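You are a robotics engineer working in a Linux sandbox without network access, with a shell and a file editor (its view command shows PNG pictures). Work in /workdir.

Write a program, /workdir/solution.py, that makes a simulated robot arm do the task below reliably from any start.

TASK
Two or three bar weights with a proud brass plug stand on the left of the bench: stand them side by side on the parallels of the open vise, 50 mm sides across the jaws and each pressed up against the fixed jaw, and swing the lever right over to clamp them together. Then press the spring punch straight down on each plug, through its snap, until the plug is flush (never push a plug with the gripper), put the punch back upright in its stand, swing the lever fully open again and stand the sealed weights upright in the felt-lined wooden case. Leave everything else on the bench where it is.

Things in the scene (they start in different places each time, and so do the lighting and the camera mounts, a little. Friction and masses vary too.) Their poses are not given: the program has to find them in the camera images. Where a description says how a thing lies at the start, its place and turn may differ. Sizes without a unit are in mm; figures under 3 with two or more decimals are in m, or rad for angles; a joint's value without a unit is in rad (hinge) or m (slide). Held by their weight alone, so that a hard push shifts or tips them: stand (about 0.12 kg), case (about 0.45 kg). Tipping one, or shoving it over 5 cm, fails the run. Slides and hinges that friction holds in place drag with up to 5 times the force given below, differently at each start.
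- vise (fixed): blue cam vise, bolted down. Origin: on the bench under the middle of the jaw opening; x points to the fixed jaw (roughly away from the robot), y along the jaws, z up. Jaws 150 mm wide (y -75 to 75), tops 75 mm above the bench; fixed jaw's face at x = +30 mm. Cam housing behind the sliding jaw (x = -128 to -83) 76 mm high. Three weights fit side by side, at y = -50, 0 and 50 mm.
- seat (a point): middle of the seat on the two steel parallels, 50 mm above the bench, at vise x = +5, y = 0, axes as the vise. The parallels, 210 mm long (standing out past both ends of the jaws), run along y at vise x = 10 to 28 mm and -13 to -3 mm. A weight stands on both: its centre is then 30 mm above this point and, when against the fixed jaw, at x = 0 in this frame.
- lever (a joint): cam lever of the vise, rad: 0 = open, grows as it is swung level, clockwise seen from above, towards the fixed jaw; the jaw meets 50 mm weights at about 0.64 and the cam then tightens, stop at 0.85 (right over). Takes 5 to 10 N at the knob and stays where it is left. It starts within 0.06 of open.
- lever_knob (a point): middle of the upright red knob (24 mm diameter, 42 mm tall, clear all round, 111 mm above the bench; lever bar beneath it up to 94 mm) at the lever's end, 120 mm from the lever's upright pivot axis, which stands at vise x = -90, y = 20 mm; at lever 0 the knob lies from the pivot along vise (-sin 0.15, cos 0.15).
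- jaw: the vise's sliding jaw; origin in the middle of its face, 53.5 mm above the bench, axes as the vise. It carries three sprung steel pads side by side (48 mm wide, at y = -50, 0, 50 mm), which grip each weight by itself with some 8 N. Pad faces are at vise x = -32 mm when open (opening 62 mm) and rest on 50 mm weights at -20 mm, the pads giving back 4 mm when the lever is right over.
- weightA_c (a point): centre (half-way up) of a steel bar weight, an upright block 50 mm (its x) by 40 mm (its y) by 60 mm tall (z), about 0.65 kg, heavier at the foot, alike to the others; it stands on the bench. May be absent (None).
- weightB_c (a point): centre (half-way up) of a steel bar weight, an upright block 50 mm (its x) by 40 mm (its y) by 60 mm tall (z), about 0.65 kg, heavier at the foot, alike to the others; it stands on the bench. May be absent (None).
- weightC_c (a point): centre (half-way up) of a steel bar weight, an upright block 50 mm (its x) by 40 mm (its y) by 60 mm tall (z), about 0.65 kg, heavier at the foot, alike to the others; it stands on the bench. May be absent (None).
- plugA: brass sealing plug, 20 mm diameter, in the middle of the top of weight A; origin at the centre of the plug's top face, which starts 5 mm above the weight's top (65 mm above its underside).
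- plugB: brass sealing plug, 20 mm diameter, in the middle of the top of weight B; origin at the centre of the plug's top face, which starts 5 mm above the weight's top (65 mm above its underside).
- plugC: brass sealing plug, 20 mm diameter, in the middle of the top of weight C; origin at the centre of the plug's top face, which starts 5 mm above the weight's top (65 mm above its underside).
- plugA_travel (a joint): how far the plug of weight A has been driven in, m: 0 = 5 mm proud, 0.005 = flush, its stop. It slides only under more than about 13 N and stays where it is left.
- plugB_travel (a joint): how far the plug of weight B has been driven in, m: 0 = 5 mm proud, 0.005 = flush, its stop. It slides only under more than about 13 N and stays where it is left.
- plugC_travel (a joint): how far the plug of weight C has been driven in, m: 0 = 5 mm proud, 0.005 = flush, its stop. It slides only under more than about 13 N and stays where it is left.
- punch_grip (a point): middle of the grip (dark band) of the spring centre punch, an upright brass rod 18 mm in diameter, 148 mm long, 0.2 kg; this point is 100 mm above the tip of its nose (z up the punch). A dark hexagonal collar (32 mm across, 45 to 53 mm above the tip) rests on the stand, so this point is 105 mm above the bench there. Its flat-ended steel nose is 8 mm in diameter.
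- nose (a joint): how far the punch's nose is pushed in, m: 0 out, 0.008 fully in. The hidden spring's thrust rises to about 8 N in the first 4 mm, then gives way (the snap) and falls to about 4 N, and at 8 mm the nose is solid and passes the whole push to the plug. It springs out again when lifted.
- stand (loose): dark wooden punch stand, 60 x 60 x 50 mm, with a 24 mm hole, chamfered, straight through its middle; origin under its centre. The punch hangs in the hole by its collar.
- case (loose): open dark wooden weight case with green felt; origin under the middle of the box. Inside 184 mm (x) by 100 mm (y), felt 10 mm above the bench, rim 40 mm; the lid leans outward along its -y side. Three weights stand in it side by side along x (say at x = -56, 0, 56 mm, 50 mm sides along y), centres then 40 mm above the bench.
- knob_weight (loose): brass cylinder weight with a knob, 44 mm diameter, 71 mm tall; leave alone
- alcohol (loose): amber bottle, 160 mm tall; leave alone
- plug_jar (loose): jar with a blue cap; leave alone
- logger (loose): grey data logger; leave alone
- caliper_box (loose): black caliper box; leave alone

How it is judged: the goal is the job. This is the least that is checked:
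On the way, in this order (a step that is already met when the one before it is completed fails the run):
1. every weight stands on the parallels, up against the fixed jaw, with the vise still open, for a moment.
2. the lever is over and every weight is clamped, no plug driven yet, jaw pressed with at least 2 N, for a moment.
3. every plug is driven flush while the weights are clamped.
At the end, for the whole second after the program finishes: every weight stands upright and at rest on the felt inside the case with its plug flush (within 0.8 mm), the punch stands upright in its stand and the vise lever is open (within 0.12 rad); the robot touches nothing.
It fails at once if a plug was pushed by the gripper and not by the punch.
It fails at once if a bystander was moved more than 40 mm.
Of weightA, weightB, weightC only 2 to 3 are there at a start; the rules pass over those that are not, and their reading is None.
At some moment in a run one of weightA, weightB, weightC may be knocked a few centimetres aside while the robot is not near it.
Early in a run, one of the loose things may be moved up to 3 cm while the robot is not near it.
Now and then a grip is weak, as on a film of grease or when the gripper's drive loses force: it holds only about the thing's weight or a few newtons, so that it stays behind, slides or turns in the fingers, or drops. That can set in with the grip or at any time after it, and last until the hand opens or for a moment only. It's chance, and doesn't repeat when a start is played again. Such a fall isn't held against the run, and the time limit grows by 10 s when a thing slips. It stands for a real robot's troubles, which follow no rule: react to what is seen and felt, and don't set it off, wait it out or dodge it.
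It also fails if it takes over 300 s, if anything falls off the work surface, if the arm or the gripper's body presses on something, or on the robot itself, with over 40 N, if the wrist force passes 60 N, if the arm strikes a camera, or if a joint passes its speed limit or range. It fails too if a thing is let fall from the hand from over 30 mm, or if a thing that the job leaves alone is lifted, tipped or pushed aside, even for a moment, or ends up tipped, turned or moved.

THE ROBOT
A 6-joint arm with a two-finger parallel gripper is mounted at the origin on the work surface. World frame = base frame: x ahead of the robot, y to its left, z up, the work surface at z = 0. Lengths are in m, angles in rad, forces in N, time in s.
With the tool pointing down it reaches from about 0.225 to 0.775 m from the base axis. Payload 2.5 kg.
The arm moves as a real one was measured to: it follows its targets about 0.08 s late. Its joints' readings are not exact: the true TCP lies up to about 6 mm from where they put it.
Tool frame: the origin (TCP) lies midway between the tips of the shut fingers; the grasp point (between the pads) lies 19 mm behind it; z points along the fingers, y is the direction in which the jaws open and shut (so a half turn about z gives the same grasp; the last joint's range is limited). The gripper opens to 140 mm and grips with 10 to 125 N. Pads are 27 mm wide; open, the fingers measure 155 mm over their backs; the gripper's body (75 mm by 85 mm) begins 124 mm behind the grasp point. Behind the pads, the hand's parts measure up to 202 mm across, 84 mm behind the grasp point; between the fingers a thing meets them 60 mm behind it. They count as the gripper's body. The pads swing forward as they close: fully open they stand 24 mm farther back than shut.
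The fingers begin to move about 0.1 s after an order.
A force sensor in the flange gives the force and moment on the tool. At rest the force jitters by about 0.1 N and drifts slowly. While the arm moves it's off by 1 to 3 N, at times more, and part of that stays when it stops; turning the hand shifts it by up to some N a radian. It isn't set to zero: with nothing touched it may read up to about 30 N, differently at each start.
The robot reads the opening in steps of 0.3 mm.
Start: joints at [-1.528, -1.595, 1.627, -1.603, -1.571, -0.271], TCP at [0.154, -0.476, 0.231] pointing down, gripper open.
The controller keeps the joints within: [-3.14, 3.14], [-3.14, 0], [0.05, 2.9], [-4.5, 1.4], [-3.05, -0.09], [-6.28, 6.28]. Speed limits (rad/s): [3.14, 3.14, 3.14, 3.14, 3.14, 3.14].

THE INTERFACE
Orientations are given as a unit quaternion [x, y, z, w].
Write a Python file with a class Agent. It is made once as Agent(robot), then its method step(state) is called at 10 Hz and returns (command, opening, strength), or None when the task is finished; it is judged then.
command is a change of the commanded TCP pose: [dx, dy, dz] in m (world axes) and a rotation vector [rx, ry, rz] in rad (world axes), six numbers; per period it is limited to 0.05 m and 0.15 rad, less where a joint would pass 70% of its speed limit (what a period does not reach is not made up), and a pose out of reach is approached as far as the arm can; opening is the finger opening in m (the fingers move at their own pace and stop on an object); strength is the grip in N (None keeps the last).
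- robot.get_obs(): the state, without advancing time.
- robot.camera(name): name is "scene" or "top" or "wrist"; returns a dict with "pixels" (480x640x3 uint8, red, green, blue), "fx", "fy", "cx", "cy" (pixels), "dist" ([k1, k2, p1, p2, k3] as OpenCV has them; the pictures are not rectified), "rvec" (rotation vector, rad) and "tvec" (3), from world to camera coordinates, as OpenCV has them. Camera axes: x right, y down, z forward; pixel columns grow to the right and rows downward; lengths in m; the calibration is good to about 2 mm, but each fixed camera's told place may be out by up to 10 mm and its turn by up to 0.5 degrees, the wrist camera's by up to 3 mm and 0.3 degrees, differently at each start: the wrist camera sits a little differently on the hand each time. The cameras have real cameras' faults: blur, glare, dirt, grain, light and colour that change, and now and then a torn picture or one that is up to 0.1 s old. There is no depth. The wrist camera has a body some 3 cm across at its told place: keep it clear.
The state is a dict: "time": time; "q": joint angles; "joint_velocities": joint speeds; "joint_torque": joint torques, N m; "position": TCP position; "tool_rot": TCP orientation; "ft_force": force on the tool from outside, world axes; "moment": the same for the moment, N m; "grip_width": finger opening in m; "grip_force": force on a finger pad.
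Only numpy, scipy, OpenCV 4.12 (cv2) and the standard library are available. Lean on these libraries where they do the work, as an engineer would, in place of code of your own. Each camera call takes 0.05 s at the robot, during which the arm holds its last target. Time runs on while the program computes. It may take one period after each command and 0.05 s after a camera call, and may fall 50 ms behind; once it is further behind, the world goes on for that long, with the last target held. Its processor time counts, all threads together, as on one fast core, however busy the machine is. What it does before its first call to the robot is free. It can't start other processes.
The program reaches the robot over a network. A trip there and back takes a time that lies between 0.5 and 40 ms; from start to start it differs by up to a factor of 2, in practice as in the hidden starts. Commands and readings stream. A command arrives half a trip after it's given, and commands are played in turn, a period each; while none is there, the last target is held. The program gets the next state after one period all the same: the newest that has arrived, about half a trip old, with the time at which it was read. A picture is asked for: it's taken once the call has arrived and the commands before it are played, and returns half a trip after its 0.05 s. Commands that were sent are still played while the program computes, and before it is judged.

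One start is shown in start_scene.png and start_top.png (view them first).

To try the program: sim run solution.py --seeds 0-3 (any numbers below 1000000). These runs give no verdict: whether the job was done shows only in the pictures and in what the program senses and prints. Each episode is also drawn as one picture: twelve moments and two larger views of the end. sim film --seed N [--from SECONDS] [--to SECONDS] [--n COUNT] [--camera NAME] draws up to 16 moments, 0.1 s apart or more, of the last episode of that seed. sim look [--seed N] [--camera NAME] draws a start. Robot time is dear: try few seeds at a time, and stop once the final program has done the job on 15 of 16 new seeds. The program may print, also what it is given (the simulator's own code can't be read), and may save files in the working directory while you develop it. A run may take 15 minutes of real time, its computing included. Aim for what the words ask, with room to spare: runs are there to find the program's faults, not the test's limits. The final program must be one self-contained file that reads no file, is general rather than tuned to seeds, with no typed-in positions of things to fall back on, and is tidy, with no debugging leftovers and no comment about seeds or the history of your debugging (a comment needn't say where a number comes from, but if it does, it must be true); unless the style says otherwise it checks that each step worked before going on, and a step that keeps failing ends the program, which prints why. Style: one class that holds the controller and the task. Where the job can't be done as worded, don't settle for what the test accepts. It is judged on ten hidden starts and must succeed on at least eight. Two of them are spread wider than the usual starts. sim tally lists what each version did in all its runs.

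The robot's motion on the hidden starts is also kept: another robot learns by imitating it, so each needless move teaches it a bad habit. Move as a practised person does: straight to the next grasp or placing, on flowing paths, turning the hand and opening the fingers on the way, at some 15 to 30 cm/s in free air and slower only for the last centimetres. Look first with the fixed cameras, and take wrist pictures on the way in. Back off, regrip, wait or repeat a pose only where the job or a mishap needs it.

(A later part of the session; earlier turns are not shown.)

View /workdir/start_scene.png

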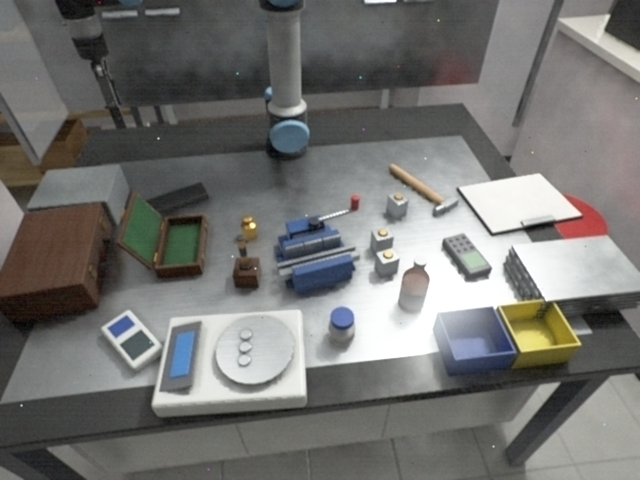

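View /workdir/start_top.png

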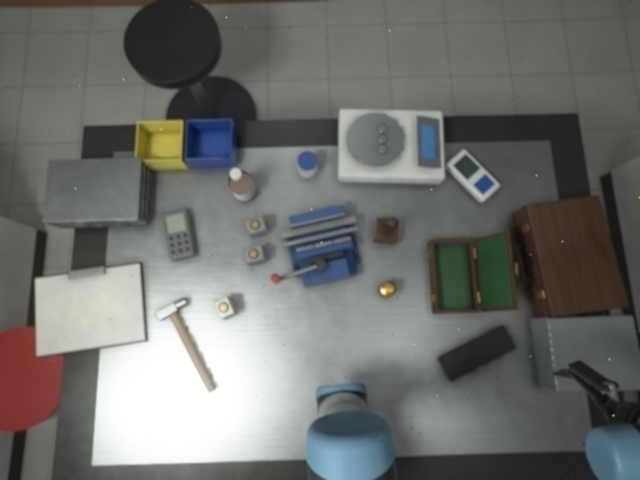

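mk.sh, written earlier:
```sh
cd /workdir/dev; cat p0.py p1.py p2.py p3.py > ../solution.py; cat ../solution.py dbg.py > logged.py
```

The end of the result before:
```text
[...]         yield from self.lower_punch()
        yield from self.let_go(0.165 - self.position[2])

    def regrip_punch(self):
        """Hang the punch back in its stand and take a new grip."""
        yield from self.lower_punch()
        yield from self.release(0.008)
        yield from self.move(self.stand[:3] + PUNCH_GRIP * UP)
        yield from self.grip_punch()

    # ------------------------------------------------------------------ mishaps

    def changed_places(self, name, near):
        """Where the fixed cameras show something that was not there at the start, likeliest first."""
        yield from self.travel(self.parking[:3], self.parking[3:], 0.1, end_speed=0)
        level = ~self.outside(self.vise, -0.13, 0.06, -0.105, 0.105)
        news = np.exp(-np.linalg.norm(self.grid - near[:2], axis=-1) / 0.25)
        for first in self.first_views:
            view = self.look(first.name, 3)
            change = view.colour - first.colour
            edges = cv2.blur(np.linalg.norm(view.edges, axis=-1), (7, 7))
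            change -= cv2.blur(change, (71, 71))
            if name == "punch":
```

```bash
cd /workdir && tail -c +28200 dev/p3.py
```

```bash
cd /workdir && cat dev/p1.py; cat dev/dbg.py dev/drop.py dev/show.py dev/u.py; ls dev data | head -150
```

```bash
cd /workdir && sim film --seed 214 --from 29.4 --to 31 --n 16 --camera wrist
```

```text
H_GRIP * UP)
        yield from self.grip_punch()

    # ------------------------------------------------------------------ mishaps

    def changed_places(self, name, near):
        """Where the fixed cameras show something that was not there at the start, likeliest first."""
        yield from self.travel(self.parking[:3], self.parking[3:], 0.1, end_speed=0)
        level = ~self.outside(self.vise, -0.13, 0.06, -0.105, 0.105)
        news = np.exp(-np.linalg.norm(self.grid - near[:2], axis=-1) / 0.25)
        for first in self.first_views:
            view = self.look(first.name, 3)
            change = view.colour - first.colour
            edges = cv2.blur(np.linalg.norm(view.edges, axis=-1), (7, 7))
            change -= cv2.blur(change, (71, 71))
            if name == "punch":
                warmth = view.colour[..., 0] - view.colour[..., 2]
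                edges *= np.clip(warmth - np.median(warmth), 0.02, 0.3)
            view.colour = abs(change) * edges[..., None]
            low, high = (self.smooth(sum(self.bench_map(view, z)), 0.012) for z in (0.025, 0.09))
            news *= np.sqrt(np.maximum(np.where(level, high, low), 0))
        allowed = self.in_reach.copy()
        for weight in self.weights:
            if weight.place != "lost":
                allowed &= self.outside(weight.pose, -0.035, 0.035, -0.035, 0.035)
        return [pose for pose, _ in self.peaks(news, 3, 0.06, allowed)]

    def likeness(self, views, name, found):
        """What colour adds to an edge score: the punch is brass, and a weight is an even grey."""
        if name == "punch":
            along = np.outer((-0.07, -0.03, 0.03), (0, np.sin(found.pitch), np.cos(found.pitch)))
            brass = np.median([self.brassiness(view, self.to_world(found.pose, along)) for view in views], 0)
            return 0.4 * np.clip(brass, 0, 0.3).mean() - 0.05
        known = [self.stand] + [w.pose for w in self.weights if w.place != "lost"]
        if any(np.linalg.norm(pose[:3] + 0.03 * UP - found.pose[:3]) < 0.03 for pose in known):
            return -1.0
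        lying = Rotation.from_euler("zxz", (found.spin, -found.pitch, found.pose[3]))
        inside = found.pose[:3] + 0.8 * lying.apply(WEIGHT_OUTLINE - 0.03 * UP)
        tints = np.array([self.brassiness(view, inside) for view in views])
        return -np.clip(np.percentile(tints, 70) - tints - 0.08, 0, 0.3).mean()

    def fit_fallen(self, views, name, guess):
        """Middle, spin and pitch of a fallen thing, tried on each level that it could rest on there."""
        x, y, _ = self.to_local(self.vise, guess)
        levels = [] if -0.11 < x < 0.045 and abs(y) < 0.065 else [0.0]
        if -0.15 < x < 0.08 and abs(y) < 0.125:
            levels += [0.02, 0.035] * len(levels) + [SEAT_HEIGHT, 0.063, 0.075, 0.11]
        x, y, _ = self.to_local(self.case, guess)
        if abs(x) < 0.12 and abs(y) < 0.08:
            levels += [FELT_HEIGHT, 0.025, 0.04]
        model = self.models[f"fallen {name}"]
        if name == "weight":
            rests = [(spin, pitch, 0.03 * np.cos(pitch) + half * np.sin(pitch))
                     for pitch in np.linspace(0, np.pi / 2, 6) for spin, half in ((0, 0.02), (np.pi / 2, 0.025))]
        else:
            rests = [(0, pitch, max(0.013, 0.1 * np.cos(pitch))) for pitch in (LYING_PUNCH, 1.35, 1.1, 0.8)]
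        soft = [SimpleNamespace(**{**vars(v), "edges": cv2.GaussianBlur(v.edges, (0, 0), 1.5)}) for v in views]
        fits = []
        for level in levels:
            for spin, pitch, height in rests:
                found = self.fit(soft, self.tipped(model, spin, pitch), np.r_[guess[:2], level + height, 0],
                                 0.03 if name == "weight" else 0.06, np.pi, pixels=4, rounds=2)
                found.spin, found.pitch = spin, pitch
                found.score += self.likeness(views, name, found)
                fits.append(found)

        def misfit(values, spin):
            tipped = self.tipped(model, spin, values[4])
            return -np.mean([self.match(view, tipped, values[:4], np.zeros((1, 2)))[0] for view in views])

        fits = sorted(fits, key=lambda f: -f.score)[:8]
        for found in fits:
            start = np.r_[found.pose, found.pitch]
            simplex = np.vstack([start, start + np.diag([0.002, 0.002, 0.005, 0.05, 0.15])])
            result = minimize(misfit, start, (found.spin,), "Nelder-Mead",
                              options={"initial_simplex": simplex, "maxfev": 200})
            found.pose, found.pitch, found.score = result.x[:4], result.x[4], -result.fun
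            found.score += self.likeness(views, name, found)
        return max(fits, key=lambda f: f.score)

    def find_fallen(self, name, near):
        for guess in (yield from self.changed_places(name, near)):
            views = []
            for offset in ((0.06, 0.0), (-0.09, 0.02), (-0.015, 0.11)):
                yield from self.travel(np.r_[guess[:2] + offset, 0.21], (HAND_YAW, 0), 0.14, end_speed=0)
                yield from self.pause(2)
                self.take_bearings()
                views.append(self.look("wrist"))
            self.see_stand(views)
            for weight in self.weights:
                if weight.place != "lost":
                    other = self.fit(views, "weight", weight.pose, 0.04, np.pi / 2)
                    weight.pose = other.pose if other.score > 0.4 else weight.pose
            found = self.fit_fallen([self.without_weights(view) for view in views], name, guess)
            if found.score > 0.31:
                return found
        raise RuntimeError(f"the {name} cannot be found")

    def shift_fallen(self, found, name, stands):
        """Grip a fallen thing slantwise at its middle and stand it with its middle at one of several points.

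        Where the hand has no room to lean, the thing is only laid on a free part of the bench.
        Updates found, and says whether the thing now stands.
        """
        if name == "punch":
            width, height, outline = 0.018, 0.013, np.outer((-0.1, -0.075, -0.05, 0.048), UP)
        else:
            (width, height), outline = (0.04, 0.025) if found.spin else (0.05, 0.02), WEIGHT_OUTLINE - 0.03 * UP
        options = []
        for side in (1, -1):
            yaw = HAND_YAW + self.wrap(found.pose[3] + (side < 0) * np.pi, 2 * np.pi)
            for lean in np.linspace(-0.6, 1.0, 9):
                upright = found.pitch - lean < 1.1
                cost = abs(yaw - HAND_YAW) + 5 * abs(lean - found.pitch / 2) + 3 * (not upright)
                for rise, room in ((0, 0.024), (0, 0.012), (0.008, 0.012), (0.014, 0.012)):
                    options.append(SimpleNamespace(
                        position=found.pose[:3] + rise * (name == "weight") * UP, angles=np.array([yaw, side * lean]),
                        opening=width + room, side=side, upright=upright, cost=cost + 100 * rise - 30 * room))
        grasp = self.choose_grasp(options, self.obstacles(name))
        self.require(grasp.room > -0.004, f"there is no room to grip the fallen {name}")
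        yield from self.travel(grasp.position + 0.07 * grasp.axis, grasp.angles, grasp.opening, grasp.axis, name)
        yield from self.approach(grasp.position + 0.007 * UP, grasp.angles, 0.04, grasp.axis)
        yield from self.touch_down(0.02 if name == "punch" else 0.009, 0.0005, CREEP / 3)
        lying = Rotation.from_euler("zxz", (found.spin, -found.pitch, found.pose[3]))
        yield from self.grip(name, width, 60, found.pose[:3] + lying.apply(outline), makeshift=True)
        self.way_out = [self.position + 0.04 * UP]
        middle = self.rotation.inv().apply(found.pose[:3] - self.position) * (1, 0, 1)
        pitch = 0.0 if grasp.upright else LYING_PUNCH if name == "punch" else np.pi / 2
        options = []
        for place in stands if grasp.upright else self.free_spots(height):
            for yaw in np.r_[self.angles[0], HAND_YAW + np.linspace(-np.pi, np.pi, 13)]:
                angles = np.array([yaw, grasp.angles[1] + grasp.side * (pitch - found.pitch)])
                cost = abs(yaw - self.angles[0])
                if not grasp.upright:       # lay it square to the arm, where the hand can lean either way
                    heading = found.pose[3] + yaw - grasp.angles[0]
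                    cost += 5 * abs(self.wrap(heading - np.arctan2(place[1], place[0]), 2 * np.pi))
                options.append(SimpleNamespace(position=place - self.attitude(angles).apply(middle), angles=angles,
                                               opening=width + 0.016, place=place, cost=cost))
        put = self.choose_grasp(options, self.obstacles("stand" if name == "punch" and grasp.upright else name))
        yield from self.travel(put.position + 0.075 * UP, put.angles, without=name)
        if name == "punch" and grasp.upright:
            yield from self.feel_for_hole(put.position)
        else:
            yield from self.approach(put.position + 0.012 * UP, put.angles, 0.01)
            yield from self.touch_down(0.03, speed=CREEP / 2)
        yield from self.let_go(0.06)
        found.pose, found.pitch = np.r_[put.place, found.pose[3] + put.angles[0] - grasp.angles[0]], pitch
        return grasp.upright

    def feel_for_hole(self, home):
        """Lower a punch that may hang askew into its stand, trying to either side where it lands on the top."""
        for aside in (0, 0.008, -0.008, 0.016, -0.016):
            above = home + 0.053 * UP + aside * self.turn(self.angles[0])[:, 0]
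            yield from self.follow(self.line([self.position, np.r_[self.position[:2], above[2]], above], self.angles))
            yield from self.touch_down(0.068)
            if self.position[2] < home[2] + 0.03:
                return
        raise RuntimeError("the punch does not go into its stand")

    def stand_up(self, found, name, stands):
        self.require((yield from self.shift_fallen(found, name, stands))
                     or (yield from self.shift_fallen(found, name, stands)), f"the {name} cannot be stood up")

    def free_spots(self, height):
        """Points above the places that weights have been taken from."""
        spots = [w.start[:3] + height * UP for w in self.weights if not self.taken(w.start, None, 0.055)]
        self.require(spots, "no free place is known on the bench")
        return spots

    def recover_weight(self, weight):
        yield from self.travel(np.r_[weight.pose[:2], 0.2] - 0.05 * self.turn(self.angles[0])[:, 0],
                               (self.angles[0], 0), 0.1, end_speed=0)
        yield from self.pause(1)
        view = self.look("wrist")
        for level in (0.0, FELT_HEIGHT, SEAT_HEIGHT):
            found = self.seek_weight(view, weight, np.r_[weight.pose[:2], level, 0], 0.12)
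            if found.score > 0.44 and self.level_at(found.pose) == level and not self.taken(found.pose, weight):
                weight.pose, weight.place = found.pose, "bench"
                return
        found = yield from self.find_fallen("weight", weight.pose)
        if abs(found.pitch) > 0.1:
            weight.pose = found.pose
            yield from self.stand_up(found, "weight", self.free_spots(0.03))
        weight.pose, weight.place = found.pose + (0, 0, -0.03, found.spin), "bench"
        if abs(weight.pose[2] - self.level_at(weight.pose)) < 0.008:
            weight.pose[2] = self.level_at(weight.pose)

    def level_at(self, pose):
        """The height at which a weight can stand firmly at a place (NaN where it cannot)."""
        x, y, _ = self.to_local(self.vise, pose)
        if -0.145 < x < 0.08 and abs(y) < 0.12:
            return SEAT_HEIGHT if abs(x) < 0.012 else np.nan
        x, y, _ = self.to_local(self.case, pose)
        if abs(x) < 0.118 and abs(y) < 0.076:
            return FELT_HEIGHT if abs(x) < 0.075 and abs(y) < 0.033 else np.nan
        return 0.0

    def recover_punch(self):
        found = yield from self.find_fallen("punch", self.lost_punch)
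        self.lost_punch = found.pose
        yield from self.stand_up(found, "punch", [self.stand[:3] + 0.105 * UP])
        self.lost_punch = None

    def regroup(self):
        """After a failed step: open fingers that hold nothing, and note what was lost."""
        if self.load_gone():
            here = np.r_[self.state["position"][:2], 0, 0]
            if self.holding.name == "punch" and not (self.over_stand() and self.position[2] < 0.16):
                self.lost_punch = here
            for weight in self.weights:
                if weight.place == "hand" and np.linalg.norm(here[:2] - weight.pose[:2]) < 0.02:
                    weight.place = weight.origin
                elif weight.place == "hand":
                    weight.pose, weight.place = here, "lost"
            self.opening, self.holding = self.holding.width + 0.016, None
        elif self.holding and self.holding.makeshift:
            yield from self.touch_down(self.position[2])
            yield from self.let_go(0.06)
        if not self.holding:
            self.way_out = [point for point in self.way_out[-1:] if point[2] > self.position[2]]
        yield from self.pause(3)
        self.check_bearings()

    # ------------------------------------------------------------------ the job

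    def next_to_load(self):
        """A weight already begun with, else the handiest. One that needs a leaning hand goes as soon as
        the vise has been seen from near by, while there is still room."""
        def rank(weight):
            if weight.slot is not None:
                seat = self.to_world(self.vise, (SEATED_X, weight.slot, 0))
                return -3000 if weight.place == "hand" else -1000 if self.taken(seat, weight, 0.044) else -2000
            grasp = self.plan_grasp(weight)
            return grasp.cost + (-7 if self.aligned else 7) * grasp.angles[1] + 1000 * (not weight.sure)

        self.weights = [w for w in self.weights if w.sure or w.place != "lost"]
        weight = min((w for w in self.weights if w.place != "vise"), key=rank, default=None)
        if weight and weight.slot is None:
            slots = np.roll(VISE_SLOTS, len(self.weights) - len(VISE_SLOTS))      # a pair starts in the middle
            weight.slot = next(slot for slot in slots if all(w.slot != slot for w in self.weights))
        return weight

    def stow_punch(self):
        if self.holding:
            yield from self.return_punch()
        elif self.lost_punch is not None:
            yield from self.recover_punch()

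    def unclamp(self, check):
        yield from self.stow_punch()
        yield from self.swing_lever(0.0, check, self.weights[-1].slot + 0.045)
        self.clamped = False

    def clamp_weights(self):
        while weight := self.next_to_load():
            yield from self.load_weight(weight)
        self.require(len(self.weights) >= 2, "fewer than two weights were found")
        self.weights.sort(key=lambda w: w.slot)
        yield from self.swing_lever(LEVER_STOP, self.check_seating, self.weights[-1].slot + 0.02)
        self.clamped = True

    def check_plugs(self, view):
        """A flush plug shows dark in its ring; one that still stands proud shows brass."""
        self.see_row(view)
        ring = self.circle(1, 0)[:, :3]
        for weight in self.weights:
            plug, steel = (np.median(self.brassiness(view, weight.pose[:3] + 0.061 * UP + radius * ring))
                           for radius in (5, 17))
            weight.sealed = plug - steel < 0.2 or plug < 0.12
        self.require(all(w.sealed for w in self.weights), "a plug still stands proud")

    def seal_weights(self):
        if self.holding and self.over_stand() and not all(w.sealed for w in self.weights):
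            yield from self.regrip_punch()
        for weight in self.weights:
            if not weight.sealed:
                if not self.holding:
                    yield from self.take_punch()
                yield from self.seal_plug(weight)

    def pack_weights(self):
        for weight in self.weights:
            if weight.place != "case":
                yield from self.case_weight(weight)
        yield from self.move(self.position + (0.08 + 3 * abs(self.sidestep[1])) * UP)
        self.way_out = []
        view = self.look("wrist")
        for weight in self.weights:
            if not self.see_weight(view, weight) or self.level_at(weight.pose) != FELT_HEIGHT:
                weight.place = "lost"
        self.require_sight(all(w.place == "case" for w in self.weights), "a weight does not stand in the case")

    def do_job(self):
        """Do what is left of the job; after a mishap it is taken up from here again."""
        if self.clamped and any(w.place != "vise" and not w.sealed for w in self.weights):
            yield from self.unclamp(self.see_row)
        if not self.clamped and not (self.weights and all(w.sealed for w in self.weights)):
            yield from self.clamp_weights()
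        if self.clamped:
            yield from self.seal_weights()
            yield from self.unclamp(self.check_plugs)
        yield from self.pack_weights()

    def run(self):
        self.take_bearings()
        heading = self.rotation.apply((1, 0, 0))
        self.angles = np.array([np.arctan2(heading[1], heading[0]), 0.0])
        self.parking = np.r_[self.position, self.angles]
        self.free_force = self.state["ft_force"]
        self.survey()
        failures = []
        while True:
            try:
                if failures:
                    yield from self.regroup()
                yield from self.do_job()
                break
            except RuntimeError as reason:
                print(f"{self.state['time']:.1f} s: {reason}")
                failures.append(str(reason))
                self.require(failures.count(failures[-1]) < TRIES, f"{reason}, {TRIES} times")
        print(f"Done: {len(self.weights)} weights sealed and in the case.")
```

```text


class Agent:
    def __init__(self, robot):
        cv2.setNumThreads(1)
        self.robot = robot
        self.models = self.build_models()
        self.grid = np.moveaxis(np.mgrid[0.1:0.9:MAP_STEP, -0.65:0.65:MAP_STEP], 0, -1)
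        distance = np.linalg.norm(self.grid, axis=-1)
        self.in_reach = (distance > REACH[0]) & (distance < REACH[1] + 0.015)
        self.mount_error = {name: np.zeros(3) for name in (*FIXED, "wrist")}
        self.vise = self.case = self.stand = self.bottle = None
        self.weights, self.long_shots = [], []
        self.lever = 0.03
        self.state = self.position = self.angles = self.rotation = self.free_force = None
        self.speed, self.opening, self.strength = 0.0, 0.07, 60.0
        self.holding, self.slide = None, 0.0
        self.way_out = []
        self.sidestep = np.zeros(3)
        self.aligned = self.calibrated = self.clamped = False
        self.first_views = self.parking = self.lost_punch = None
        self.script = self.run()

    def step(self, state):
        self.state = state
        try:
            return next(self.script, None)
        except RuntimeError as reason:
            print(f"Stopped: {reason}")
            return None

    @staticmethod
    def require(condition, reason):
        if not condition:
            raise RuntimeError(reason)

    def require_sight(self, condition, reason):
        """Like require, but the next try looks from another place, past any dirt or glare."""
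        if condition:
            self.sidestep = np.zeros(3)
        else:
            self.sidestep = self.turn(2.2) @ (self.sidestep if self.sidestep.any() else (0.02, -0.015, 0))
            raise RuntimeError(reason)

    # ------------------------------------------------------------------ edge models
    # A model has one row per edge sample: point, tangent, the normals of the two faces that meet
    # there, and a flag for samples that show only as part of an outline. Sizes are given in mm.

    @staticmethod
    def edge(a, b, face=UP, other=UP, pitch=8, outline=False):
        a, b = np.array(a, float), np.array(b, float)
        length = np.linalg.norm(b - a)
        count = max(2, round(length / pitch))
        points = a + np.outer((np.arange(count) + 0.5) / count, b - a)
        return np.c_[points * MM, np.tile(np.r_[(b - a) / length, face, other, outline], (count, 1))]

    @classmethod
    def rectangle(cls, x0, x1, y0, y1, z, pitch=8):
        corners = [(x0, y0, z), (x1, y0, z), (x1, y1, z), (x0, y1, z)]
        return np.vstack([cls.edge(corners[i - 1], corners[i], pitch=pitch) for i in range(4)])

    @classmethod
    def block(cls, size, pitch):
        half, axes, rows = np.diag(size) / 2, np.eye(3), []
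        for i, j, k in ((0, 1, 2), (1, 2, 0), (2, 0, 1)):
            for a, b in ((1, 1), (1, -1), (-1, 1), (-1, -1)):
                middle = half[2] + a * half[j] + b * half[k]
                rows.append(cls.edge(middle - half[i], middle + half[i], a * axes[j], b * axes[k], pitch))
        return np.vstack(rows)

    @staticmethod
    def circle(radius, z, count=16):
        angle = np.arange(count) * 2 * np.pi / count
        c, s, zero = np.cos(angle), np.sin(angle), np.zeros(count)
        return np.c_[np.c_[radius * c, radius * s, zero + z] * MM, -s, c, zero,
                     np.tile(np.r_[UP, UP, 0], (count, 1))]

    @classmethod
    def rod(cls, radius, z0, z1, pitch=8):
        rays = [np.array([np.cos(a), np.sin(a), 0]) for a in np.arange(32) * np.pi / 16]
        return np.vstack([cls.edge(radius * rays[i] + z0 * UP, radius * rays[i] + z1 * UP,
                                   rays[i - 1], rays[i + 1], pitch, True) for i in range(0, 32, 2)])

    @staticmethod
    def shifted(model, dz):
        return np.c_[model[:, :3] + dz * MM * UP, model[:, 3:]]

    @staticmethod
    def tipped(model, spin, pitch):
        """A model spun about its own axis, its top then tipped towards +y."""
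        rot = Rotation.from_euler("zx", (spin, -pitch)).as_matrix()
        return np.c_[(model[:, :12].reshape(-1, 3) @ rot.T).reshape(-1, 12), model[:, 12]]

    @classmethod
    def build_models(cls):
        def strip(x0, x1, half, z):
            return np.vstack([cls.edge((x, -half, z), (x, half, z), pitch=16) for x in (x0, x1)]
                             + [cls.edge((x0, y, z), (x1, y, z), pitch=4) for y in (-half, half)])

        vise = [strip(37, 60, 75, 75), strip(10, 28, 105, 50), strip(-13, -3, 105, 50),
                strip(-41, -32, 74, 75), strip(-128, -83, 48, 76), cls.edge((30, -75, 75), (30, 75, 75), pitch=16)]
        case = [cls.rectangle(-100, 100, -58, 58, 40, 10), cls.rectangle(-92, 92, -50, 50, 40, 10)]
        lid = [cls.edge((x, -62, 46), (x, -110, 146)) for x in (-100, 100)]
        stand = [cls.block((60, 60, 50), 9), cls.rectangle(-30, 30, -30, 30, 50)]
        rings = [cls.circle(radius, z) for radius, z in ((16, 45), (16, 53), (9, 88), (9, 112), (10, 148))]
        for ring in rings:
            ring[:, 6:9] = ring[:, 9:12] = np.cross(ring[:, 3:6], UP)
        return {
            "vise": np.vstack(vise),
            "case": np.vstack(case + lid),
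            "weight": np.vstack([cls.block((50, 40, 60), 9), cls.rectangle(-25, 25, -20, 20, 60, 5),
                                 cls.circle(13, 60, 24)]),
            "empty stand": np.vstack(stand),
            "stand": np.vstack(stand + [cls.rod(9, 60, 150), cls.circle(10, 153)]),
            "knob": np.vstack([cls.circle(12, 132, 24), cls.rod(12, 96, 132)]),
            "plug": cls.circle(13, 60, 32),
            "fallen weight": cls.shifted(np.vstack([cls.block((50, 40, 60), 8), cls.circle(13, 60)]), -30),
            "fallen punch": cls.shifted(np.vstack([cls.rod(4, 0, 14, 5), cls.rod(9, 20, 44, 6), cls.rod(16, 45, 53, 3),
                                                   cls.rod(9, 56, 148, 6), *rings]), -100),
            "bottle": np.vstack([cls.rod(31, 5, 105), cls.circle(15, 160), cls.rod(15, 142, 160)]),
        }

    # ------------------------------------------------------------------ pictures

    @staticmethod
    def turn(yaw):
        c, s = np.cos(yaw), np.sin(yaw)
        return np.array([[c, -s, 0], [s, c, 0], [0, 0, 1]])

    @classmethod
    def to_world(cls, pose, point):
        return pose[:3] + np.asarray(point) @ cls.turn(pose[3]).T

    @classmethod
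    def to_local(cls, pose, point):
        return (np.asarray(point)[..., :3] - pose[:3]) @ cls.turn(pose[3])

    @staticmethod
    def wrap(angle, period=np.pi):
        return (angle + period / 2) % period - period / 2

    def look(self, name, frames=1):
        """Take a picture; return its geometry, its log colours and its field of edge directions."""
        shots = [self.robot.camera(name) for _ in range(frames)]
        shot = shots[-1]
        pixels = shot["pixels"]
        if frames == 3:
            a, b = shots[0]["pixels"], shots[1]["pixels"]
            pixels = np.clip(pixels, np.minimum(a, b), np.maximum(a, b))
        rot = cv2.Rodrigues(np.asarray(shot["rvec"], float))[0]
        eye = rot.T @ (self.mount_error[name] - np.asarray(shot["tvec"], float))
        lens = np.array([[shot["fx"], 0, shot["cx"]], [0, shot["fy"], shot["cy"]], [0, 0, 1]])
        colour = cv2.log(cv2.GaussianBlur(pixels.astype(np.float32) + 25, (5, 5), 0.8))
        gx, gy = (cv2.Sobel(colour, cv2.CV_32F, i, 1 - i, scale=1 / 8) for i in (1, 0))
        xx, yy, xy = (cv2.transform(p, np.full((1, 3), 1 / 3)) for p in (gx * gx, gy * gy, gx * gy))
        slope = cv2.sqrt(xx + yy + 0.008 ** 2)
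        gain = 1 / (slope * (slope + 0.04))
        view = SimpleNamespace(name=name, rot=rot, eye=eye, lens=lens, dist=np.asarray(shot["dist"], float),
                               colour=colour, edges=cv2.merge([(xx - yy) * gain, 2 * xy * gain]),
                               clear=np.ones(pixels.shape[:2], np.uint8))
        if name == "wrist":
            view.tool = rot.T @ CAMERA_AXES
            view.tcp = -rot.T @ shot["tvec"] - view.tool @ CAMERA_MOUNT
            self.mask_hand(view)
        return view

    def mask_hand(self, view):
        """Blank the part of a wrist picture that the fingers and a held punch cover."""
        half = self.state["grip_width"] / 2
        tip = -self.pad_setback(2 * half)
        parts = []
        for side in (-1, 1):
            pad = [(half - 0.001, tip + 0.002), (half + 0.009, tip + 0.002), (half - 0.001, -0.07),
                   (half + 0.014, -0.07)]
            links = [(half, tip - 0.062), (half + 0.036, tip - 0.068), (0.07, -0.15), (0.0, -0.15)]
            for outline, width in ((pad, 0.016), (links, 0.021)):
                parts.append([(x, side * y, z) for y, z in outline for x in (-width, width)])
        if self.holding and self.holding.name == "punch":
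            parts.append([(x, y, z) for x in (-0.016, 0.016) for y in (-0.016, 0.016) for z in (-0.06, 0.037)])
        for part in parts:
            corners = self.project(view, view.tcp + np.array(part) @ view.tool.T)
            hull = cv2.convexHull(np.clip(corners, -2000, 2000).astype(np.int32))
            cv2.fillConvexPoly(view.clear, hull, 0)
            cv2.fillConvexPoly(view.edges, hull, (0, 0))

    @staticmethod
    def project(view, points):
        """Pixels of world points of any array shape (these lenses have radial distortion only)."""
        local = (points - view.eye) @ view.rot.T
        flat = local[..., :2] / np.maximum(local[..., 2:], 0.01)
        r2 = np.minimum((flat ** 2).sum(-1, keepdims=True), 2)
        k1, k2, _, _, k3 = view.dist
        return flat * (1 + r2 * (k1 + r2 * (k2 + r2 * k3))) * view.lens.diagonal()[:2] + view.lens[:2, 2]

    def match(self, view, model, pose, shifts):
        """Edge agreement of a model at a pose plus each level shift, and the share of it in view."""
        sight = self.to_local(pose, view.eye) - model[:, :3]
        first, second = ((sight * model[:, i:i + 3]).sum(1) > 0 for i in (6, 9))
        rows = model[np.where(model[:, 12] > 0, first ^ second, first | second)]
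        points = self.to_world(pose, rows[:, :3])
        tangents = rows[:, 3:6] @ self.turn(pose[3]).T
        at, along, by_x, by_y = self.project(view, np.array(
            [points, points + MM * tangents, points + (MM, 0, 0), points + (0, MM, 0)]))
        angle = 2 * np.arctan2(*(along - at).T[::-1])
        wanted = -np.c_[np.cos(angle), np.sin(angle)].astype(np.float32)
        basis = np.array([(by_x - at) / MM, (by_y - at) / MM, at], np.float32).reshape(3, -1)
        where = (np.c_[shifts, np.ones(len(shifts))].astype(np.float32) @ basis).reshape(len(shifts), -1, 2)
        found = cv2.remap(view.edges, where, None, cv2.INTER_LINEAR).reshape(len(shifts), -1)
        share = cv2.remap(view.clear, where, None, cv2.INTER_NEAREST).mean(1)
        return found @ wanted.ravel() / (len(rows) * np.maximum(share, 0.7)), share

    def fit(self, views, model, guess, span, swing, pixels=1.8, rounds=3):
        """Best pose of a model within span (m) and swing (rad) of a guess, from coarse to fine."""
        model = self.models[model] if isinstance(model, str) else model
        pose = np.array(guess, float)
        step = pixels * min(np.linalg.norm(v.eye - pose[:3]) / v.lens[0, 0] for v in views)
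        step = min(step, 0.004)
        radius = np.percentile(np.hypot(model[:, 0], model[:, 1]), 80)
        for _ in range(rounds):
            turn_step = min(step / radius, 0.12)
            count, turns = int(np.ceil(span / step)), int(np.ceil(swing / turn_step))
            shifts = np.mgrid[-count:count + 1, -count:count + 1].reshape(2, -1).T * step
            yaws = pose[3] + np.arange(-turns, turns + 1) * turn_step
            table = np.mean([[self.match(v, model, np.r_[pose[:3], yaw], shifts) for yaw in yaws]
                             for v in views], 0)
            i, j = np.unravel_index(table[:, 0].argmax(), table[:, 0].shape)
            pose = np.r_[pose[:2] + shifts[j], pose[2], yaws[i]]
            span, swing, step = 0.99 * step, 0.99 * turn_step * (swing > 0), step / 3
        return SimpleNamespace(pose=pose, score=table[i, 0, j], share=table[i, 1, j])

    # ------------------------------------------------------------------ finding things

    def bench_map(self, view, z):
        """A fixed camera's picture laid out on the level z: red, green and blue relative to the bench."""
        x0, y0 = self.grid[0, 0]
        plane = view.rot @ np.c_[(0, MAP_STEP, 0), (MAP_STEP, 0, 0), (x0, y0, z) - view.eye]
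        maps = cv2.initUndistortRectifyMap(view.lens, view.dist, np.linalg.inv(plane), np.eye(3),
                                           self.grid.shape[1::-1], cv2.CV_32FC1)
        flat = cv2.remap(view.colour, *maps, cv2.INTER_LINEAR, borderMode=cv2.BORDER_REPLICATE)
        sample = flat[::4, ::4][self.in_reach[::4, ::4]]
        grey = sample.mean(1, keepdims=True)
        return cv2.split(flat - np.median(sample - grey, 0) - np.median(grey))

    @staticmethod
    def smooth(field, sigma):
        return cv2.GaussianBlur(field, (0, 0), sigma / MAP_STEP)

    @classmethod
    def spots(cls, field, sigma, radius):
        """By how much a map stands above everything on a ring around each place."""
        size = round(radius / MAP_STEP)
        ring = cv2.circle(np.zeros((2 * size + 1,) * 2, np.uint8), (size, size), size, 1)
        field = cls.smooth(field, sigma)
        return field - cv2.dilate(field, ring)

    def peaks(self, field, count, apart, allowed):
        """The highest places of a map, as (pose, height)."""
        field = np.where(allowed, field, -1).astype(np.float32)
        found = []
        for _ in range(count):
            _, height, _, at = cv2.minMaxLoc(field)
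            found.append((np.r_[self.grid[at[1], at[0]], 0, 0], height))
            cv2.circle(field, at, round(apart / MAP_STEP), -1, -1)
        return found

    def outside(self, pose, x0, x1, y0, y1):
        x, y = np.moveaxis((self.grid - pose[:2]) @ self.turn(pose[3])[:2, :2], -1, 0)
        return (x < x0) | (x > x1) | (y < y0) | (y > y1)

    def register(self, view, seen, true):
        """Correct a fixed camera's told place so that it sees the vise where it is taken to be."""
        view.eye = view.eye + true[:3] - seen[:3]
        self.mount_error[view.name] += view.rot @ (true[:3] - seen[:3])

    def search(self, views, model, cue, offset):
        """Fit a large thing in each camera where a colour cue is strongest, until one fit is convincing."""
        seeds = [self.peaks(cue(*self.bench_map(view, 0.04)), 8, 0.08, self.in_reach) for view in views]
        fits = []
        for row in zip(*seeds):
            for view, (guess, _) in zip(views, row):
                fits.append(self.fit([view], model, guess + offset, 0.056, 0.7))
                if fits[-1].score > 0.39:
                    return fits[-1].pose
        best = max(fits, key=lambda f: f.score)
        self.require(best.score > 0.25, f"the {model} is not in view")
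        return best.pose

    def find_vise(self, views):
        def paint(red, green, blue):
            return cv2.blur(np.clip(blue - red - 0.04, 0, 0.15), (60, 60))

        guess = self.search(views, "vise", paint, (0.03, 0, 0, 0))
        fits = [self.fit([view], "vise", guess, 0.03, 0.06) for view in views]
        best = max(f.score for f in fits)
        trusted = [(view, f.pose) for view, f in zip(views, fits) if f.score > 0.5 * best]
        self.vise = np.mean([pose for _, pose in trusted], 0)
        for view, pose in trusted:
            self.register(view, pose, self.vise)

    def find_case(self, views):
        def felt(red, green, blue):
            return cv2.blur(np.clip(green - np.maximum(red, blue) - 0.03, 0, 0.12), (70, 70))

        guess = self.search(views, "case", felt, (0, 0.05, 0, 0))
        self.case = self.fit(views, "case", guess, 0.02, 0.06).pose

    def free_bench(self):
        return (self.in_reach & self.outside(self.vise, -0.13, 0.06, -0.1, 0.1)
                & self.outside(self.case, -0.12, 0.12, -0.2, 0.075))

    def find_stand(self, views):
        fits = []
        for view in views:
            red, green, blue = self.bench_map(view, 0.04)
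            wood = self.spots(red - 2 * green + (red - blue) / 2, 0.012, 0.065)
            for guess, _ in self.peaks(wood, 5, 0.05, self.free_bench()):
                if all(f.score < 0.27 for f in fits):
                    fits.append(self.fit(views, "stand", guess, 0.028, np.pi / 4))
        best = max(fits, key=lambda f: f.score)
        self.require(best.score > 0.17, "the punch stand is not in view")
        self.stand = best.pose

    def find_weights(self, views, allowed):
        """Likely upright weights on the bench, best first: a brass spot in a dark ring, on a block."""
        cues = []
        for view in views:
            red, green, blue = self.bench_map(view, 0.064)
            for field in (np.minimum(red, green + 0.1) - blue, -blue):
                spots = cv2.dilate(self.spots(field, 0.003, 0.0175), np.ones((3, 3), np.uint8))
                cues.append(np.sqrt(np.clip(spots, 0, 0.3)))
        found = []
        for guess, height in self.peaks(self.smooth(np.mean(cues, 0), 0.002), 5, 0.035, allowed):
            best = self.fit(views, "weight", guess, 0.004, np.pi / 2)
            best.score += height
            found.append(best)
        return sorted(found, key=lambda f: -f.score)

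    def find_bottle(self, views):
        """The bottle is the one bystander tall enough to be in the hand's way."""
        fits = []
        for view in views:
            red, green, blue = self.bench_map(view, 0.11)
            amber = self.spots(2 * red - green - blue, 0.012, 0.06)
            fits += [self.fit(views, "bottle", guess, 0.036, 0)
                     for guess, _ in self.peaks(amber, 12, 0.05, self.outside(self.case, -0.12, 0.12, -0.4, 0.075))]
        best = max(fits, key=lambda f: f.score)
        self.bottle = best.pose if best.score > 0.3 else None


import pickle, time, traceback, inspect
np.set_printoptions(precision=4, suppress=True, linewidth=170)
Base = Agent
class Agent(Base):
    def __init__(s, r):
        s.L = dict(log=[], pics=[], ev=[]); s.real = r
        class Rb:
            def get_obs(_): return r.get_obs()
            def camera(_, n):
                c = r.camera(n); s.L['pics'].append((s.state['time'], n, c, s.state, {k: v.copy() for k, v in s.mount_error.items()})); return c
        super().__init__(Rb()); s.k = 0
        while True:
            try: open(f'/workdir/data/run{s.k}.pkl', 'xb').close(); break
            except FileExistsError: s.k += 1
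        print('run file', s.k); s.txt = open(f'/workdir/data/run{s.k}.txt', 'w', buffering=1)
    def ev(s, *a): s.L['ev'].append(f"{s.state['time']:.1f} " + ' '.join(str(x) for x in a)); s.txt.write(s.L['ev'][-1] + '\n')
    def fit(s, views, model, guess, span, swing, *a, **k):
        f = super().fit(views, model, guess, span, swing, *a, **k)
        if s.state['time'] > 0 and not k and f.score > .15: s.ev('fit', len(s.L['pics']) - 1, views[0].name, model if isinstance(model, str) else '', f'{f.score:.2f} {f.share:.2f}', f.pose, ((f.pose - guess) * 1000).round(1))
        return f
    def plan_grasp(s, *a, **k):
        g = super().plan_grasp(*a, **k); s.ev('grasp', g.angles, g.opening, f'room {g.room:.4f} cost {g.cost:.1f}'); return g
    def doubt(s, v):
        n = len(s.L['ev']); r = super().doubt(v); del s.L['ev'][n:]; s.ev('doubt', round(r * 1e3, 1)); return r
    def fit_fallen(s, v, name, g):
        n = len(s.L['ev']); t = time.process_time(); r = super().fit_fallen(v, name, g); del s.L['ev'][n:]; s.ev('fallen', len(s.L['pics']) - 1, g, r, time.process_time() - t); return r
    def choose_grasp(s, *a):
        g = super().choose_grasp(*a)
        if hasattr(g, 'side') or hasattr(g, 'place'): s.ev('choice', g)
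        return g
    def see_row(s, v):
        b = [w.pose.copy() for w in s.weights]; super().see_row(v)
        spots = np.mgrid[-4:10, -105:106].reshape(2, -1).T * MM; seat = s.vise + (0, 0, SEAT_HEIGHT, 0)
        sc = sum(s.match(v, s.models[n], seat, spots @ s.turn(seat[3])[:2, :2].T)[0] for n in ("weight", "plug")) / 2; o = []
        for _ in range(4): y = spots[sc.argmax(), 1]; o.append(f'{y*1e3:.0f}:{sc.max():.2f}'); sc[abs(spots[:, 1] - y) < .036] = 0
        s.ev('row', len(s.L['pics']) - 1, sum(map(s.in_jaws, s.weights)), *o, 'moved', [round(float(np.linalg.norm(w.pose - p)) * 1e3) for w, p in zip(s.weights, b)])
    def punch_slide(s, v):
        r = super().punch_slide(v); f = cv2.matchTemplate(s.punch_bands(v), s.holding.bands[15:90], cv2.TM_CCOEFF_NORMED).ravel(); s.ev('pslide', len(s.L['pics']) - 1, r, f[15], f.max(), f.argmax() - 15); return r
    def brassiness(s, v, p):
        r = super().brassiness(v, p)
        if len(p) == 16: s.ev('brass', np.median(r).round(2))
        return r
    def step(s, st):
        t = time.process_time()
        try: o = super().step(st)
        except Exception: print(traceback.format_exc()); o = None
        g, names = s.script, []
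        while g is not None and hasattr(g, 'gi_code'): names.append(g.gi_code.co_name); g = g.gi_yieldfrom
        s.L['log'].append((st, s.position.copy(), s.angles.copy(), s.opening, '/'.join(names[1:]), time.process_time() - t))
        if o is None or np.linalg.norm(st['ft_force'] - s.free_force) > 38 or len(s.L['log']) < 2:
            k = s.k; f = open(f'/workdir/data/run{k}.pkl', 'wb')
            s.L['end'] = dict(vise=s.vise, case=s.case, stand=s.stand, bottle=s.bottle, w=[vars(w) for w in s.weights], me=s.mount_error)
            s.L['final'] = [s.real.camera(n) for n in ('scene', 'top', 'wrist') if o is None]
            s.L['pics'] = s.L['pics'][:60]; pickle.dump(s.L, f); f.close()
        return o

import json
Logged = Agent
class Agent(Logged):
    def __init__(s, r):
        super().__init__(r); k = 0
        while True:
            try: open(f'/workdir/data/claim{k}', 'x').close(); break
            except FileExistsError: k += 1
        s.plan = json.load(open('/workdir/dev/plan.json'))[k]; print('plan', s.plan); s.n = 0; s.h = None; s.left = None
    def step(s, st):
        if s.holding is not s.h:
            s.h = s.holding; s.p0 = st['position'].copy()
            if s.h and s.h.name == s.plan[0]: s.n += 1
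        if s.h and s.h.name == s.plan[0] and s.n == s.plan[1] and s.left is None and np.linalg.norm((st['position'] - s.p0)[:2]) > s.plan[2]: s.left = 3; s.w = st['grip_width']; print('drop', st['time'], st['position'])
        o = super().step(st)
        if s.left and o: s.left -= 1; o = (o[0], s.w + .005, o[2])
        return o
from u import *
import sys
L=load(f'/workdir/data/run{sys.argv[1]}.pkl')
if len(sys.argv)==2: print('\n'.join(L['ev']));print(L['end']); print('slow',[(round(l[0]['time'],1),round(l[5],2)) for l in L['log'] if l[5]>.12])
elif sys.argv[2]=='ph':
    p=None
    for l in L['log']:
        if l[4].replace('/command','')!=p: p=l[4].replace('/command','');print(f"{l[0]['time']:.1f} {p}",end='; ')
elif sys.argv[2]=='pic': save(tile([L['pics'][int(i)][2]['pixels'] for i in sys.argv[3:]],min(3,len(sys.argv)-3)))
elif sys.argv[2]=='ev': print('\n'.join(e for e in L['ev'] if float(sys.argv[3])<=float(e.split()[0])<=float(sys.argv[4])))
else:
  f0=L['log'][0][0]['ft_force']
  for a,b in zip(sys.argv[2::2],sys.argv[3::2]):
    for st,p,an,o,n,c in L['log']:
        if float(a)<=st['time']<=float(b): print(f"{st['time']:.2f}",*(st['position']*1e3).round(1),'| cz',(p[2]*1e3).round(1),'| F',*(st['ft_force']-f0).round(1),f"| w{st['grip_width']*1e3:.1f} g{st['grip_force']:.0f}",n.replace('/command','').split('/')[-1])
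    print()
import pickle,numpy as np,cv2
from scipy.spatial.transform import Rotation as R
np.set_printoptions(precision=4,suppress=True,linewidth=160)
def load(f): return pickle.load(open(f,'rb'))
def K(c): return np.array([[c['fx'],0,c['cx']],[0,c['fy'],c['cy']],[0,0,1]])
def proj(c,P): return cv2.projectPoints(np.asarray(P,float).reshape(-1,3),c['rvec'],c['tvec'],K(c),c['dist'])[0][:,0]
def back(c,uv,z):
    n=cv2.undistortPoints(np.asarray(uv,float).reshape(-1,1,2),K(c),c['dist'])[:,0]
    Rm=cv2.Rodrigues(c['rvec'])[0];o=-Rm.T@c['tvec'];d=np.c_[n,np.ones(len(n))]@Rm
    return o+d*((z-o[2])/d[:,2:])
def tile(ims,n):
    ims=list(ims)
    while len(ims)%n: ims.append(np.zeros_like(ims[0]))
    return np.vstack([np.hstack(ims[i:i+n]) for i in range(0,len(ims),n)])
def save(im,f='/workdir/m.png'): cv2.imwrite(f,np.ascontiguousarray(im[...,::-1]))
def ortho(c,pose,z,xr,yr,res=.0004,grid=True,gain=1):
    xs=np.arange(xr[0],xr[1],res);ys=np.arange(yr[1],yr[0],-res);X,Y=np.meshgrid(xs,ys)
    co,si=np.cos(pose[2]),np.sin(pose[2])
    P=np.stack([pose[0]+co*X-si*Y,pose[1]+si*X+co*Y,X*0+z],-1)
    uv=proj(c,P).reshape(*X.shape,2).astype('f4');im=cv2.convertScaleAbs(cv2.remap(c['pixels'],uv,None,cv2.INTER_CUBIC),alpha=gain)
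    if grid:
      for v in range(-300,300,10):
        i=int((v/1000-xr[0])/res);j=int((yr[1]-v/1000)/res)
        cv2.putText(im,str(v//10),(i-6,12),0,.35,(255,255,0));cv2.putText(im,str(v//10),(0,j+4),0,.35,(255,255,0))
        for w in range(-300,300,10): cv2.circle(im,(i,int((yr[1]-w/1000)/res)),1,(255,255,0) if v and w else (255,0,0),-1)
    return im
data:
claim0
claim1
claim2
claim3
claim4
claim5
claim6
claim7
hover0.pkl
hover1.pkl
run0.pkl
run1.pkl
run10.pkl
run11.pkl
run12.pkl
run13.pkl
run14.pkl
run15.pkl
run16.pkl
run17.pkl
run18.pkl
run19.pkl
run2.pkl
run20.pkl
run21.pkl
run22.pkl
run23.pkl
run24.pkl
run24.txt
run25.pkl
run25.txt
run26.pkl
run26.txt
run27.pkl
run27.txt
run28.pkl
run28.txt
run29.pkl
run29.txt
run3.pkl
run30.pkl
run30.txt
run31.pkl
run31.txt
run32.pkl
run32.txt
run33.pkl
run33.txt
run34.pkl
run34.txt
run35.pkl
run35.txt
run36.pkl
run36.txt
run37.pkl
run37.txt
run38.pkl
run38.txt
run39.pkl
run39.txt
run4.pkl
run40.pkl
run40.txt
run41.pkl
run41.txt
run42.pkl
run42.txt
run43.pkl
run43.txt
run44.pkl
run44.txt
run45.pkl
run45.txt
run46.pkl
run46.txt
run47.pkl
run47.txt
run48.pkl
run48.txt
run49.pkl
run49.txt
run5.pkl
run50.pkl
run50.txt
run6.pkl
run7.pkl
run8.pkl
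run9.pkl
start0.pkl
start1.pkl
start10.pkl
start11.pkl
start12.pkl
start13.pkl
start14.pkl
start15.pkl
start16.pkl
start17.pkl
start18.pkl
start19.pkl
start2.pkl
start20.pkl
start21.pkl
start22.pkl
start23.pkl
start24.pkl
start25.pkl
start26.pkl
start27.pkl
start28.pkl
start29.pkl
start3.pkl
start30.pkl
start31.pkl
start32.pkl
start33.pkl
start34.pkl
start35.pkl
start36.pkl
start37.pkl
start38.pkl
start39.pkl
start4.pkl
start5.pkl
start6.pkl
start7.pkl
start8.pkl
start9.pkl

dev:
audit.py
d20.py
d21.py
d31.py
d32.py
dbg.py
drop.py
dropping.py
ed.py
force.py
grab.py
hover.py
lag.py
logged.py
mk.sh
p0.py
p1.py
p2.py
p3.py
```

```text
picture: /workdir/pics/part_7_214.png
```

View /workdir/pics/part_7_214.png

```bash
cd /workdir && sim film --seed 214 --from 22.4 --to 29.6 --n 16 --camera wrist; sed -i "s/s.L\['pics'\]\[:60\]/s.L['pics'][:90]/" dev/dbg.py; sh dev/mk.sh; sim run dev/logged.py --seeds 210,214
```

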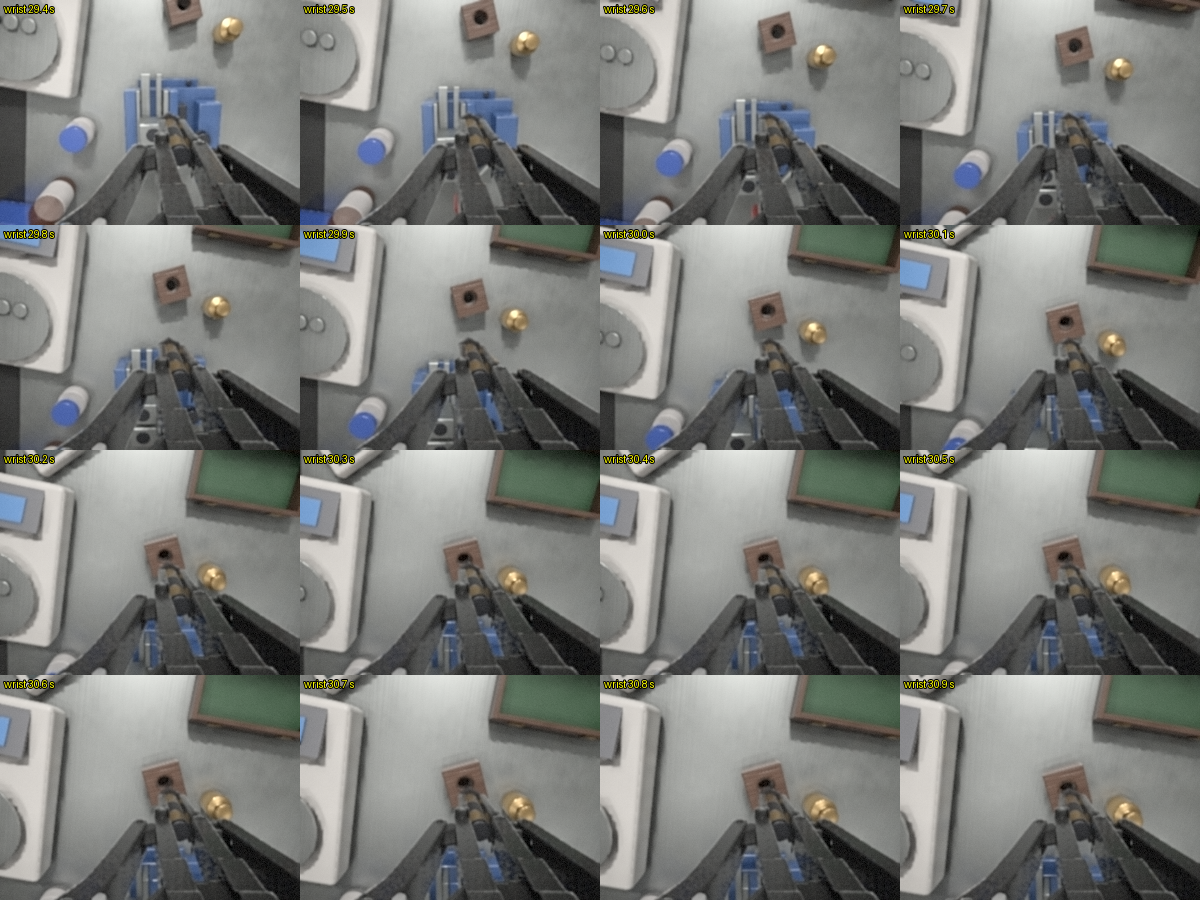

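```text
picture: /workdir/pics/part_8_214.png
seed 210: ran (74.08 s, 0.66 s of it while the program computed)
  peaks (forces smoothed over 0.04 s; joint_speed as a share of its limit): {'wrist_N': 25.94, 'joint_speed': 0.5}
  printed:
    run file 51
    36.0 s: the punch slid in the fingers
    Done: 3 weights sealed and in the case.
seed 214: stopped at 31.09 s: the force at the wrist passed 60 N (31.09 s, 0.42 s of it while the program computed)
  peaks (forces smoothed over 0.04 s; joint_speed as a share of its limit): {'wrist_N': 63.01, 'joint_speed': 0.41}
  printed:
    run file 52
seed 210 drawn, picture: /workdir/pics/film_128_210.png
seed 214 drawn, picture: /workdir/pics/film_128_214.png
2 run
```

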